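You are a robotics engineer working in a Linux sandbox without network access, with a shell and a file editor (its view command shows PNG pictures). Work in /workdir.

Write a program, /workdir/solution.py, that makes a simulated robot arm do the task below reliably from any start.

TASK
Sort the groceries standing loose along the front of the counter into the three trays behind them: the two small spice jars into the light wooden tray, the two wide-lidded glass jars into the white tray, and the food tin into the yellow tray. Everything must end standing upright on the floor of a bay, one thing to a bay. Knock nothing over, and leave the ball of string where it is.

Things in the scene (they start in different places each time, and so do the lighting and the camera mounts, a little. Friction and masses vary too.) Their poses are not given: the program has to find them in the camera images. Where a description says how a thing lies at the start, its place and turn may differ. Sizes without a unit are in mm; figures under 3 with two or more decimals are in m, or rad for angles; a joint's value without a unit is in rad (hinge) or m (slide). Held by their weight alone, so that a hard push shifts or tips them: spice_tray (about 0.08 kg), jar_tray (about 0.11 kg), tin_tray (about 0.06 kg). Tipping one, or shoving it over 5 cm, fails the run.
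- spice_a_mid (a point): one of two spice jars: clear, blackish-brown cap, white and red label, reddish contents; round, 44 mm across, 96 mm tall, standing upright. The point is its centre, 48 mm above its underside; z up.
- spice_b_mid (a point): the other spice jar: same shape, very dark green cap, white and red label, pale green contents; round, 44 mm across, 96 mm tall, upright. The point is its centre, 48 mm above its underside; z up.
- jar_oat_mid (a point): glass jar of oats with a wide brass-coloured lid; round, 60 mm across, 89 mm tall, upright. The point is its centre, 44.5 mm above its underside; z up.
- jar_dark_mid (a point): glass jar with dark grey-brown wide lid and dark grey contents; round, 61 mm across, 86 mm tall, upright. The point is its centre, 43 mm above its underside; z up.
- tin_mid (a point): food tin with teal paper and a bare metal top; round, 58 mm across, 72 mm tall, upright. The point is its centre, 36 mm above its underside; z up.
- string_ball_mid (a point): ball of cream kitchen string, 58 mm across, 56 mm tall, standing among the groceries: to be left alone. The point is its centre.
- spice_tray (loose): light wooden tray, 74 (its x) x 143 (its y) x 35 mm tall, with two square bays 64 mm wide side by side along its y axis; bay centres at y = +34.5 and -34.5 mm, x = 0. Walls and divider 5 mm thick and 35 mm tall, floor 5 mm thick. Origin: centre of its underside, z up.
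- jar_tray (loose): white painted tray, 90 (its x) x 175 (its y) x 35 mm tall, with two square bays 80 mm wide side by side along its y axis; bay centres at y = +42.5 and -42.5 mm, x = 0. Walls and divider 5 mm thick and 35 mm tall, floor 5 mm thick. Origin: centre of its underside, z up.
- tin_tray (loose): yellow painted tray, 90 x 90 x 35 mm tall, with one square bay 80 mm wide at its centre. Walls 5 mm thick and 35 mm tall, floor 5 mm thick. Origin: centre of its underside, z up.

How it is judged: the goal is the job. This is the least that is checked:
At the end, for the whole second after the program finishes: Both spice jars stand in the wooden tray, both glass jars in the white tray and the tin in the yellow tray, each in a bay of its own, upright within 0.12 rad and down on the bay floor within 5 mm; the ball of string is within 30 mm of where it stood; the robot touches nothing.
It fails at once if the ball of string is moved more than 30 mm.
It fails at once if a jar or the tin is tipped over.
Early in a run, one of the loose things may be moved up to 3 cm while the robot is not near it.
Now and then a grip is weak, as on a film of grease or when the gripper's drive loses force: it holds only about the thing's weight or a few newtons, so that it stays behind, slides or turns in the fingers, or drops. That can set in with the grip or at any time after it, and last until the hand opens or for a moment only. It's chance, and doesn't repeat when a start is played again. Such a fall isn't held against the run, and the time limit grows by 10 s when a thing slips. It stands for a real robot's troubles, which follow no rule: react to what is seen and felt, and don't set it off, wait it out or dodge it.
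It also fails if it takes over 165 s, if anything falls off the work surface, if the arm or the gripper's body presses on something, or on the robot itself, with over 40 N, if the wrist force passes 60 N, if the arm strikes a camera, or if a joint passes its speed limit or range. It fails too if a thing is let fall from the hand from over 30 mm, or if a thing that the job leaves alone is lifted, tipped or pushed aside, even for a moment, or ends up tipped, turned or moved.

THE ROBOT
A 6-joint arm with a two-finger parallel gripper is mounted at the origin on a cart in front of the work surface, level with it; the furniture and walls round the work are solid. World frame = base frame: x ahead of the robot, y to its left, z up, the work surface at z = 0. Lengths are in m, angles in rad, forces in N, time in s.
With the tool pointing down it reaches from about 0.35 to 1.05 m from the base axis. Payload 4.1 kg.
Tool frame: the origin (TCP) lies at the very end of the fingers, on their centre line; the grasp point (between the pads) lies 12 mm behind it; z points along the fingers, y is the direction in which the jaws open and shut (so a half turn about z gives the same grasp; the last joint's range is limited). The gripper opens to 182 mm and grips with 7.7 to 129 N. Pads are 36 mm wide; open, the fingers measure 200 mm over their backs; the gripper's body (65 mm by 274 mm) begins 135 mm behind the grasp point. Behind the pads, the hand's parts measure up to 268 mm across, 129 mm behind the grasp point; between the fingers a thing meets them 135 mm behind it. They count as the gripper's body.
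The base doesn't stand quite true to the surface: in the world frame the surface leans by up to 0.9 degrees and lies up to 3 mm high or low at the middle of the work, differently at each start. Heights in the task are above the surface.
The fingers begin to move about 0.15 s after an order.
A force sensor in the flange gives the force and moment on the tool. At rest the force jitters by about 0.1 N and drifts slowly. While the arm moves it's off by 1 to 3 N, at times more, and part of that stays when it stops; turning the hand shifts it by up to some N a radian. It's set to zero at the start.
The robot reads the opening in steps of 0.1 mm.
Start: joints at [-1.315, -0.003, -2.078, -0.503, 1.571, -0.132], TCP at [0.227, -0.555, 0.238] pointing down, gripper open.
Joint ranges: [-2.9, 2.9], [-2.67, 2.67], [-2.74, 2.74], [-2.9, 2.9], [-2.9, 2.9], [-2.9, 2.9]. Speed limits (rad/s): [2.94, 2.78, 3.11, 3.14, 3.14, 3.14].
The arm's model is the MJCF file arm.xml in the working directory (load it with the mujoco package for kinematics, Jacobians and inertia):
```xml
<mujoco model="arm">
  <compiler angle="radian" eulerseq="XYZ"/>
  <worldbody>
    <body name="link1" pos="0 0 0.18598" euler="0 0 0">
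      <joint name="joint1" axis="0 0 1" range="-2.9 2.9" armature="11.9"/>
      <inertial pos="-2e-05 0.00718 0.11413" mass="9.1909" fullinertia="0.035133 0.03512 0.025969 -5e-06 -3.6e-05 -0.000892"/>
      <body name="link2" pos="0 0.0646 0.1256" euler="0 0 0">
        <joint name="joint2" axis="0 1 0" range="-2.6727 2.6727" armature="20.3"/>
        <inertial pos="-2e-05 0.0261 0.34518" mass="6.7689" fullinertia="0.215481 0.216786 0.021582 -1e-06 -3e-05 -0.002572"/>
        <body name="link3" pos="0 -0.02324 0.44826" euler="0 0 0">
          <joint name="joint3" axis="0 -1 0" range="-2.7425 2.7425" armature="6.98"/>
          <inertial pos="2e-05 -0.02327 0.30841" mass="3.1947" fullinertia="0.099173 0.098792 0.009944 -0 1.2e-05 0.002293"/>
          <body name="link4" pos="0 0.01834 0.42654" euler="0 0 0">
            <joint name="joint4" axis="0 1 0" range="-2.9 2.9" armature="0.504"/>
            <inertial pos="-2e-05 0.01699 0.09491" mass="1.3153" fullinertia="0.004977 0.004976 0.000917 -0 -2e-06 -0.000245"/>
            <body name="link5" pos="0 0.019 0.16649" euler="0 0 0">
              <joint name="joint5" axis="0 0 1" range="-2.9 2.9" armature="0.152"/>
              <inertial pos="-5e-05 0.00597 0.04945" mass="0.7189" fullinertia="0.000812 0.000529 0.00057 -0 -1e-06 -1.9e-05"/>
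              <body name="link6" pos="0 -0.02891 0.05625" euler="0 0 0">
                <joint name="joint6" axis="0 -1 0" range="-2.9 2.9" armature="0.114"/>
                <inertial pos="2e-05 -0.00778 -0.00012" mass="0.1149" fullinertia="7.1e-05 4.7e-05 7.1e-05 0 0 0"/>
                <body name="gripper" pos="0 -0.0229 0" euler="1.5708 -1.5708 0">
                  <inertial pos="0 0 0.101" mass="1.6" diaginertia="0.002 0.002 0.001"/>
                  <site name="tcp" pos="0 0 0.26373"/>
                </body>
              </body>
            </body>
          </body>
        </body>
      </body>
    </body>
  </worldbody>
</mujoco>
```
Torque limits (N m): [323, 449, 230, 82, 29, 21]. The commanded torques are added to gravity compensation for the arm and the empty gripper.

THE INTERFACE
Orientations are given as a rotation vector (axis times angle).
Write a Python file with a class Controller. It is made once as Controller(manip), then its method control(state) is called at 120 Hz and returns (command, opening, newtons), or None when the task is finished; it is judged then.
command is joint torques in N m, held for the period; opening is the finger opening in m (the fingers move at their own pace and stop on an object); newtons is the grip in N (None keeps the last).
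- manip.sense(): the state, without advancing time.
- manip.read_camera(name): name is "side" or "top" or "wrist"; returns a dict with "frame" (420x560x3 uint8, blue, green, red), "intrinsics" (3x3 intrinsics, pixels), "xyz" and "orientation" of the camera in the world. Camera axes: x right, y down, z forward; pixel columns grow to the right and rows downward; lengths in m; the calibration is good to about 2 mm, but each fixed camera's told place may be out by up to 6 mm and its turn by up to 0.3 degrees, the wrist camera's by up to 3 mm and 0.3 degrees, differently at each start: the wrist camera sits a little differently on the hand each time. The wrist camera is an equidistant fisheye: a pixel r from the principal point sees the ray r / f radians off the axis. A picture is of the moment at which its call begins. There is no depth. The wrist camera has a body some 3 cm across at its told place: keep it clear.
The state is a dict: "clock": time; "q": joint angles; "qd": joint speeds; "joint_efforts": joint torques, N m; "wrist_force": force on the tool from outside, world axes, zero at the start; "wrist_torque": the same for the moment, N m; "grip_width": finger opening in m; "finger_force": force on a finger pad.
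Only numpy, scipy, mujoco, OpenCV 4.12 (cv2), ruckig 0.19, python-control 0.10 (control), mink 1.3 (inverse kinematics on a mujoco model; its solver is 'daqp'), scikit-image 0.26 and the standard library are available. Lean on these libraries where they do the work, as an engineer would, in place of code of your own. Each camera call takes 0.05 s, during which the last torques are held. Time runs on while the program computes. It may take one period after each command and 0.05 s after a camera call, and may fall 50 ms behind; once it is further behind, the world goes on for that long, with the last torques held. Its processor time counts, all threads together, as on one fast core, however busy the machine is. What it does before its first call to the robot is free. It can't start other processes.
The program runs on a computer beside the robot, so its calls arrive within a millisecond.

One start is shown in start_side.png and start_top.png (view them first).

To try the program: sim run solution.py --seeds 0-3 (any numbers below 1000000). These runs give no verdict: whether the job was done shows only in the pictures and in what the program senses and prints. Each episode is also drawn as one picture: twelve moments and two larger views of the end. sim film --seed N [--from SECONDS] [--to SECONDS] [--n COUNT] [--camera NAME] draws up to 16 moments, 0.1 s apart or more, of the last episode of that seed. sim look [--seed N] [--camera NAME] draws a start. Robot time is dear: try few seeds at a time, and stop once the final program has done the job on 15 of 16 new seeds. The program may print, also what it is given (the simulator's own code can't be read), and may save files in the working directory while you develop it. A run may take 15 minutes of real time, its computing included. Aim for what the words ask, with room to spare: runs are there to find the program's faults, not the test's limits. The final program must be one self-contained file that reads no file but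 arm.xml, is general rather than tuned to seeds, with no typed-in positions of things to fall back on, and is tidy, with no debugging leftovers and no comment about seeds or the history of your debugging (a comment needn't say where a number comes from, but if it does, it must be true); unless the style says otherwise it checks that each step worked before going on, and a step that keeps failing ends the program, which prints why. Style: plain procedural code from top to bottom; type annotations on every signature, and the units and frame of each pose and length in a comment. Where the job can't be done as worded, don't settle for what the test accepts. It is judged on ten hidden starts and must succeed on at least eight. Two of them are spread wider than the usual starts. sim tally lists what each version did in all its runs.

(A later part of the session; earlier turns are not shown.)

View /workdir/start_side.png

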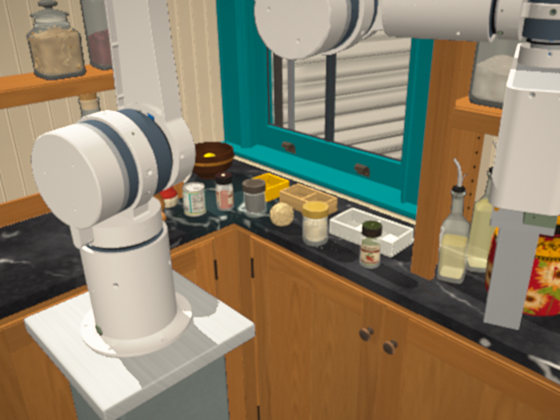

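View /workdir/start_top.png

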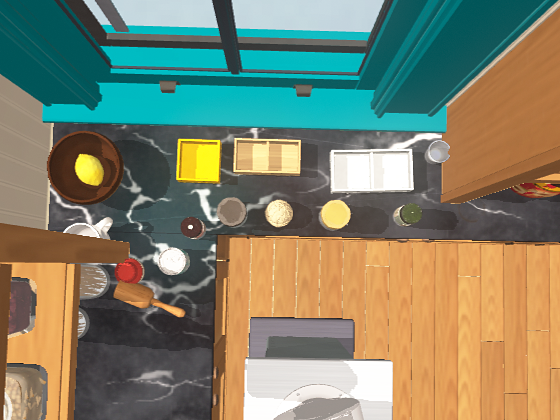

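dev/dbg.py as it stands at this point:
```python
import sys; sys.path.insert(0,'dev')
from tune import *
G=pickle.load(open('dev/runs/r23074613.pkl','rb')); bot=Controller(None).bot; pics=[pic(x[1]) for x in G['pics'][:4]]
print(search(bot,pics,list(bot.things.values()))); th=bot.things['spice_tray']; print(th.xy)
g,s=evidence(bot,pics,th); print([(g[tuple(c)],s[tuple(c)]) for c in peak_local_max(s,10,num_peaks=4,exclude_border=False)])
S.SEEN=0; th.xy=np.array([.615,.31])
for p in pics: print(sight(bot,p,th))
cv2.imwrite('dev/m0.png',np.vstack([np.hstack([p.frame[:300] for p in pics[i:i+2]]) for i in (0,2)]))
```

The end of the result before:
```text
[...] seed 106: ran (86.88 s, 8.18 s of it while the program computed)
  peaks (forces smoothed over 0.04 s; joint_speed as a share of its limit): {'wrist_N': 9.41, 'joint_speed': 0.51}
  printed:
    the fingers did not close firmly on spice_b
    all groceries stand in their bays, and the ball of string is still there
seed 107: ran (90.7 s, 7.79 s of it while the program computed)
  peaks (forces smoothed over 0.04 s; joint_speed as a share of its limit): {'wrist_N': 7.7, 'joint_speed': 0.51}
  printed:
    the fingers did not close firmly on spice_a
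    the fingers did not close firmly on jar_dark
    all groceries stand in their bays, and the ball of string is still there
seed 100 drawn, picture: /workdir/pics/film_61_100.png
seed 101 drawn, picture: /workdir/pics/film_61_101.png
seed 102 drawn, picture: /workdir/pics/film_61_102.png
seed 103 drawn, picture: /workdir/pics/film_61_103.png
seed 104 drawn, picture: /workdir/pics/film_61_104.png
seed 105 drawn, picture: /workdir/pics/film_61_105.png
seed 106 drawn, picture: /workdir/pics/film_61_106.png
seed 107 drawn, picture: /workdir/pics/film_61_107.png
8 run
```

```bash
cd /workdir; sim run solution.py --seeds 108-115 | grep -v drawn; sim film --seed 100 --n 16 --camera top --from 20 --to 80; ls -t pics | head -3
```

```text
seed 108: ran (100.87 s, 7.93 s of it while the program computed)
  peaks (forces smoothed over 0.04 s; joint_speed as a share of its limit): {'wrist_N': 9.71, 'joint_speed': 0.51}
  printed:
    jar_dark is slipping as it is lifted
    all groceries stand in their bays, and the ball of string is still there
seed 109: ran (91.05 s, 8.57 s of it while the program computed)
  peaks (forces smoothed over 0.04 s; joint_speed as a share of its limit): {'wrist_N': 7.38, 'joint_speed': 0.51}
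  printed:
    jar_dark is slipping as it is lifted
    all groceries stand in their bays, and the ball of string is still there
seed 110: ran (82.43 s, 7.7 s of it while the program computed)
  peaks (forces smoothed over 0.04 s; joint_speed as a share of its limit): {'wrist_N': 10.28, 'joint_speed': 0.51}
  printed:
    all groceries stand in their bays, and the ball of string is still there
seed 111: ran (84.95 s, 8.29 s of it while the program computed)
  peaks (forces smoothed over 0.04 s; joint_speed as a share of its limit): {'wrist_N': 8.51, 'joint_speed': 0.51}
  printed:
    the fingers did not close firmly on jar_dark
    all groceries stand in their bays, and the ball of string is still there
seed 112: ran (86.05 s, 8.3 s of it while the program computed)
  peaks (forces smoothed over 0.04 s; joint_speed as a share of its limit): {'wrist_N': 10.74, 'joint_speed': 0.51}
  printed:
    all groceries stand in their bays, and the ball of string is still there
seed 113: ran (82.39 s, 7.85 s of it while the program computed)
  peaks (forces smoothed over 0.04 s; joint_speed as a share of its limit): {'wrist_N': 8.4, 'joint_speed': 0.51}
  printed:
    all groceries stand in their bays, and the ball of string is still there
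seed 114: ran (79.61 s, 8.01 s of it while the program computed)
  peaks (forces smoothed over 0.04 s; joint_speed as a share of its limit): {'wrist_N': 10.4, 'joint_speed': 0.51}
  printed:
    all groceries stand in their bays, and the ball of string is still there
seed 115: ran (87.86 s, 8.6 s of it while the program computed)
  peaks (forces smoothed over 0.04 s; joint_speed as a share of its limit): {'wrist_N': 27.26, 'joint_speed': 0.51}
  printed:
    spice_b has slipped or met something on the way
    the fingers did not close firmly on spice_a
    all groceries stand in their bays, and the ball of string is still there
8 run
picture: /workdir/pics/part_0_100.png
part_0_100.png
film_69_115.png
film_69_114.png
```

```bash
cd /workdir; python - <<'E'
import cv2,glob,numpy as np
ims=[]
for s in range(100,116):
    im=cv2.imread(glob.glob(f'pics/film_*_{s}.png')[-1])
    a=np.hstack([im[790:990,640:1000],im[745:945,130:340]]); ims.append(cv2.putText(a.copy(),str(s),(5,18),0,.6,(255,0,255),2))
ims+= [0*ims[0]]*2
cv2.imwrite('dev/m0.png',cv2.resize(np.vstack([np.hstack(ims[i:i+3]) for i in range(0,18,3)]),None,fx=1.2,fy=1.2,interpolation=cv2.INTER_CUBIC))
E
```

View /workdir/dev/m0.png

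View /workdir/pics/film_69_115.png

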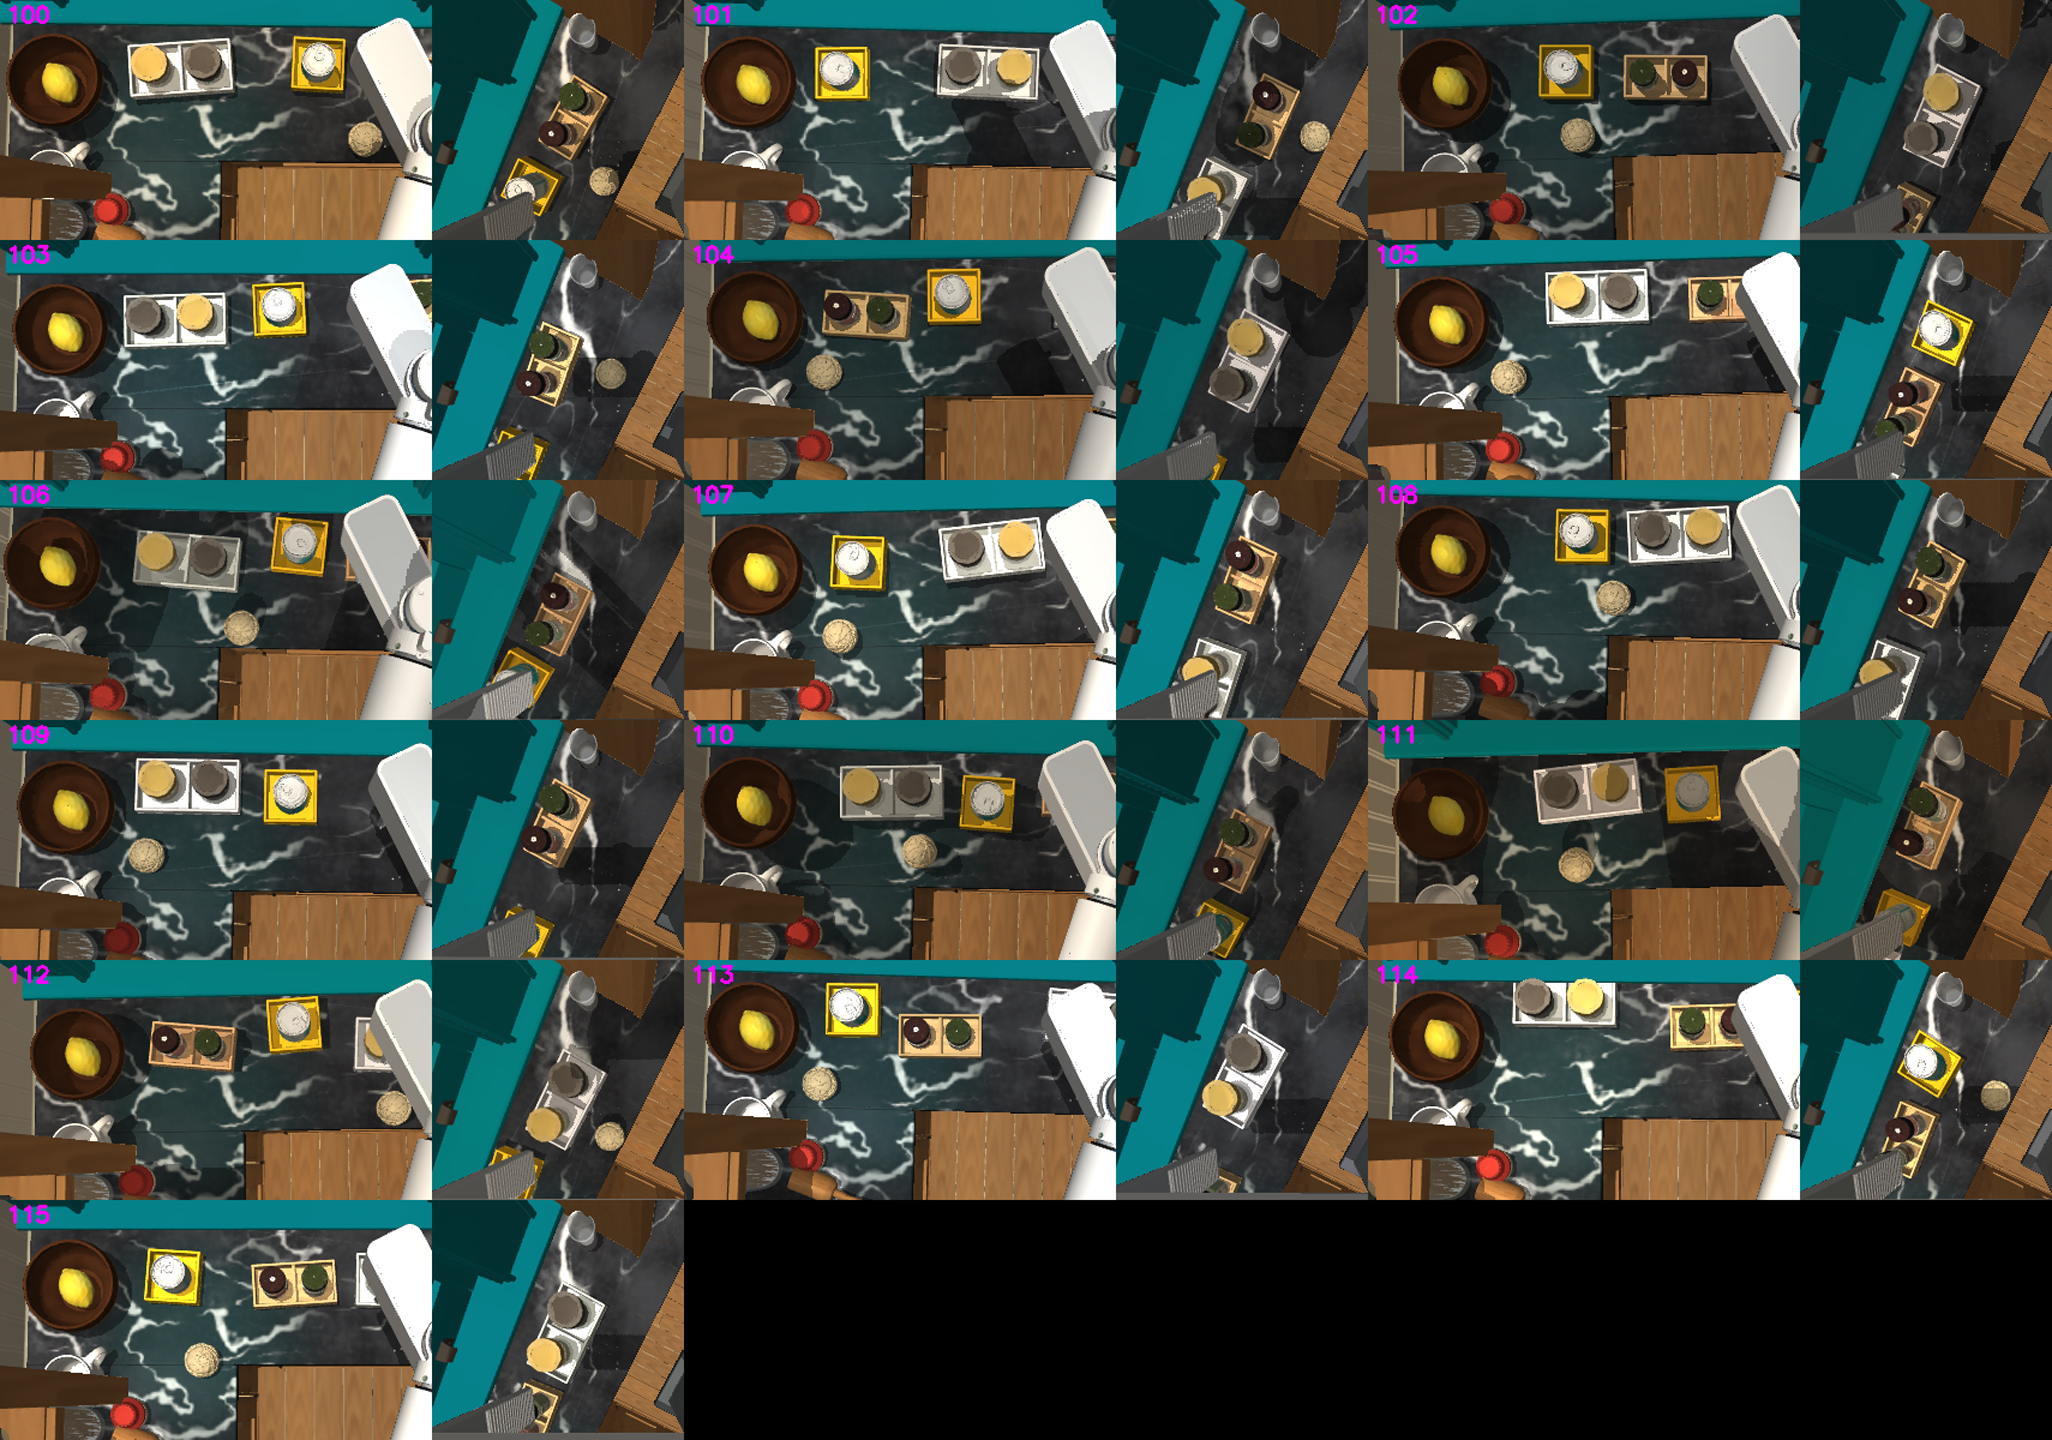

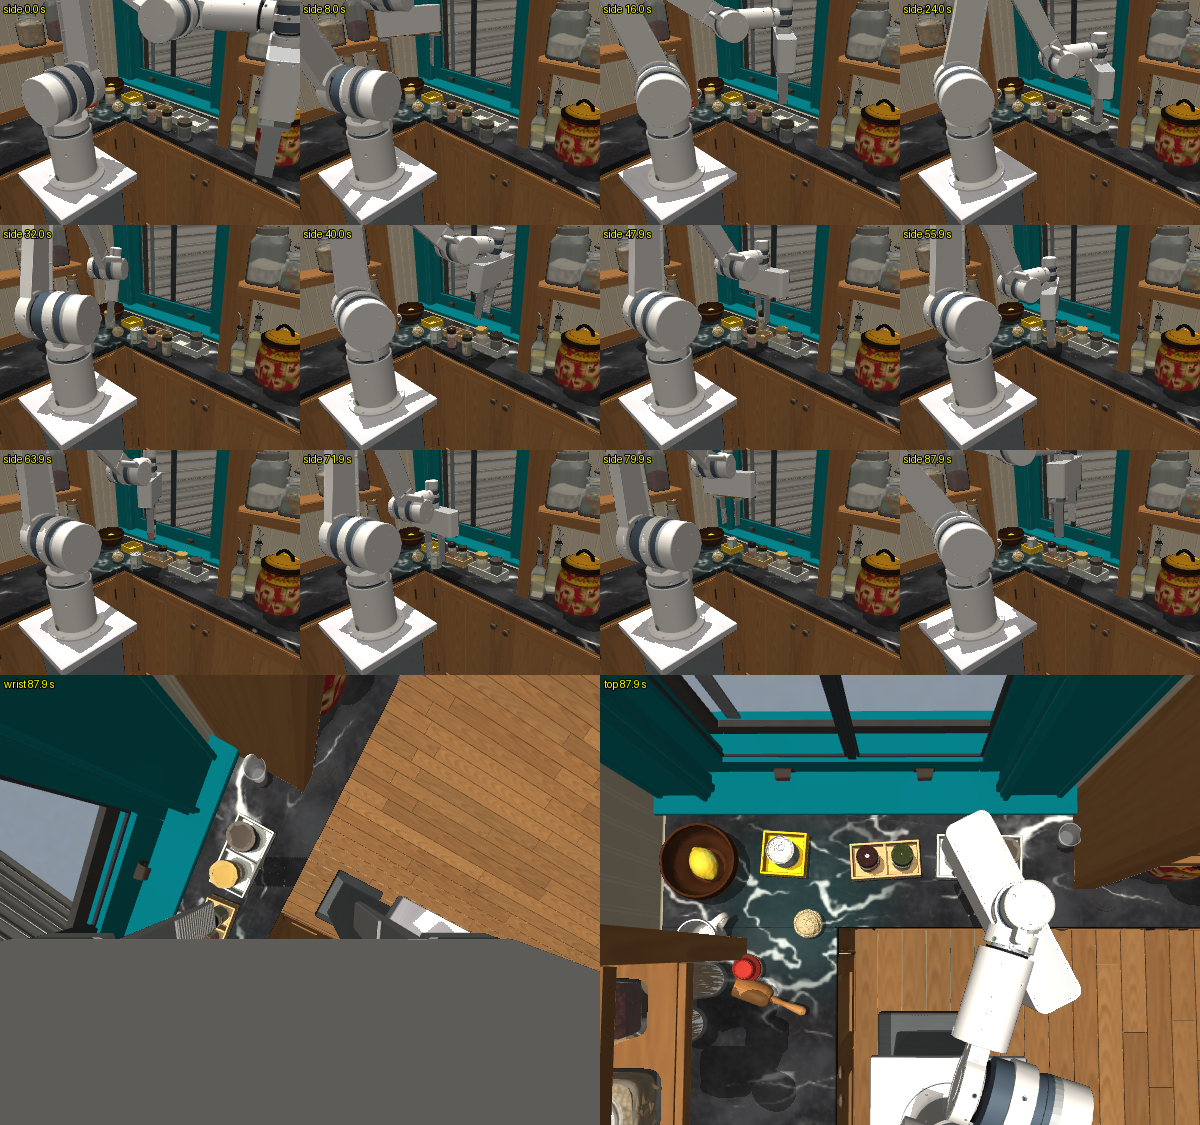

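```bash
cd /workdir; sim film --seed 115 --from 46.5 --to 51 --n 16 --camera wrist; sim tally | tail -25; grep -n -i -E "seed|debug|todo" solution.py
```

```text
picture: /workdir/pics/part_1_115.png
version 1, dev/probe.py: 1 runs, on seeds 0; peak wrist force 0 N, highest fall 0 mm, largest shift of a thing to be left alone 1 mm
version 2, dev/survey.py: 1 runs, on seeds 0; peak wrist force 2 N, highest fall 0 mm, largest shift of a thing to be left alone 1 mm
version 3, dev/logged.py: 1 runs, on seeds 0; peak wrist force 6 N, highest fall 0 mm, largest shift of a thing to be left alone 1 mm
version 4, dev/logged.py: 2 runs, on seeds 1-2; peak wrist force 5 N, highest fall 0 mm, largest shift of a thing to be left alone 1 mm
version 5, dev/logged.py: 16 runs, on seeds 20-35; peak wrist force 2 N, highest fall 0 mm, largest shift of a thing to be left alone 1 mm
version 6, dev/logged.py: 8 runs, on seeds 1,3-9; peak wrist force 8 N, highest fall 0 mm, largest shift of a thing to be left alone 1 mm
version 7, dev/logged.py: 8 runs, on seeds 8-14,16; peak wrist force 20 N, highest fall 769 mm, largest shift of a thing to be left alone 1 mm
version 8, dev/logged.py: 8 runs, on seeds 8,40-46; peak wrist force 18 N, highest fall 0 mm, largest shift of a thing to be left alone 1 mm
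version 9, dev/logged.py: 4 runs, on seeds 50-53; peak wrist force 24 N, highest fall 33 mm, largest shift of a thing to be left alone 1 mm
version 10, dev/logged.py: 4 runs, on seeds 50,52-54; peak wrist force 24 N, highest fall 1558 mm, largest shift of a thing to be left alone 976 mm
version 11, solution.py as it stands: 16 runs, on seeds 100-115; peak wrist force 27 N, highest fall 0 mm, largest shift of a thing to be left alone 1 mm
```

View /workdir/pics/part_1_115.png

```bash
cd /workdir && sim tally | tail -40; wc -l solution.py; python -m py_compile solution.py && echo ok
```

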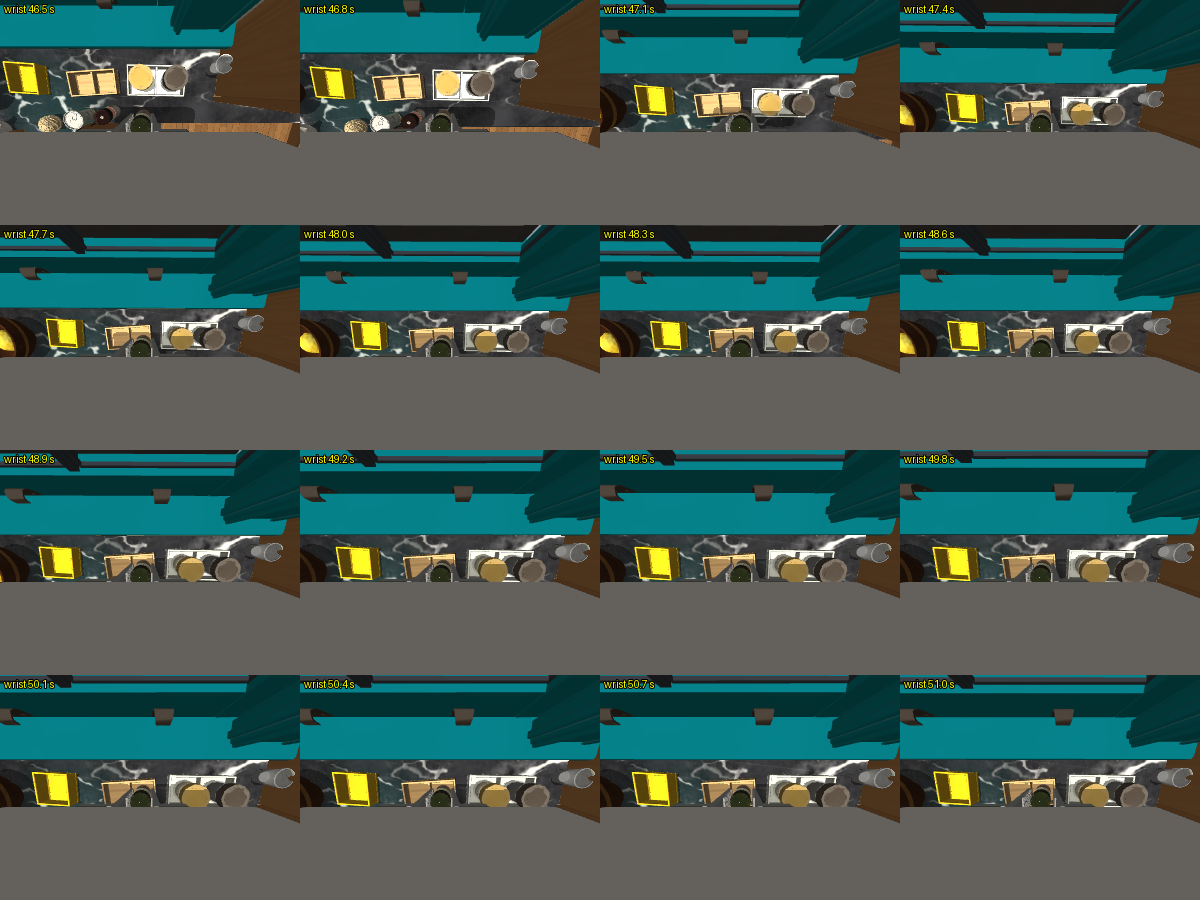

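```text
version 1, dev/probe.py: 1 runs, on seeds 0; peak wrist force 0 N, highest fall 0 mm, largest shift of a thing to be left alone 1 mm
version 2, dev/survey.py: 1 runs, on seeds 0; peak wrist force 2 N, highest fall 0 mm, largest shift of a thing to be left alone 1 mm
version 3, dev/logged.py: 1 runs, on seeds 0; peak wrist force 6 N, highest fall 0 mm, largest shift of a thing to be left alone 1 mm
version 4, dev/logged.py: 2 runs, on seeds 1-2; peak wrist force 5 N, highest fall 0 mm, largest shift of a thing to be left alone 1 mm
version 5, dev/logged.py: 16 runs, on seeds 20-35; peak wrist force 2 N, highest fall 0 mm, largest shift of a thing to be left alone 1 mm
version 6, dev/logged.py: 8 runs, on seeds 1,3-9; peak wrist force 8 N, highest fall 0 mm, largest shift of a thing to be left alone 1 mm
version 7, dev/logged.py: 8 runs, on seeds 8-14,16; peak wrist force 20 N, highest fall 769 mm, largest shift of a thing to be left alone 1 mm
version 8, dev/logged.py: 8 runs, on seeds 8,40-46; peak wrist force 18 N, highest fall 0 mm, largest shift of a thing to be left alone 1 mm
version 9, dev/logged.py: 4 runs, on seeds 50-53; peak wrist force 24 N, highest fall 33 mm, largest shift of a thing to be left alone 1 mm
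version 10, dev/logged.py: 4 runs, on seeds 50,52-54; peak wrist force 24 N, highest fall 1558 mm, largest shift of a thing to be left alone 976 mm
version 11, solution.py as it stands: 16 runs, on seeds 100-115; peak wrist force 27 N, highest fall 0 mm, largest shift of a thing to be left alone 1 mm
1166 solution.py
ok
```

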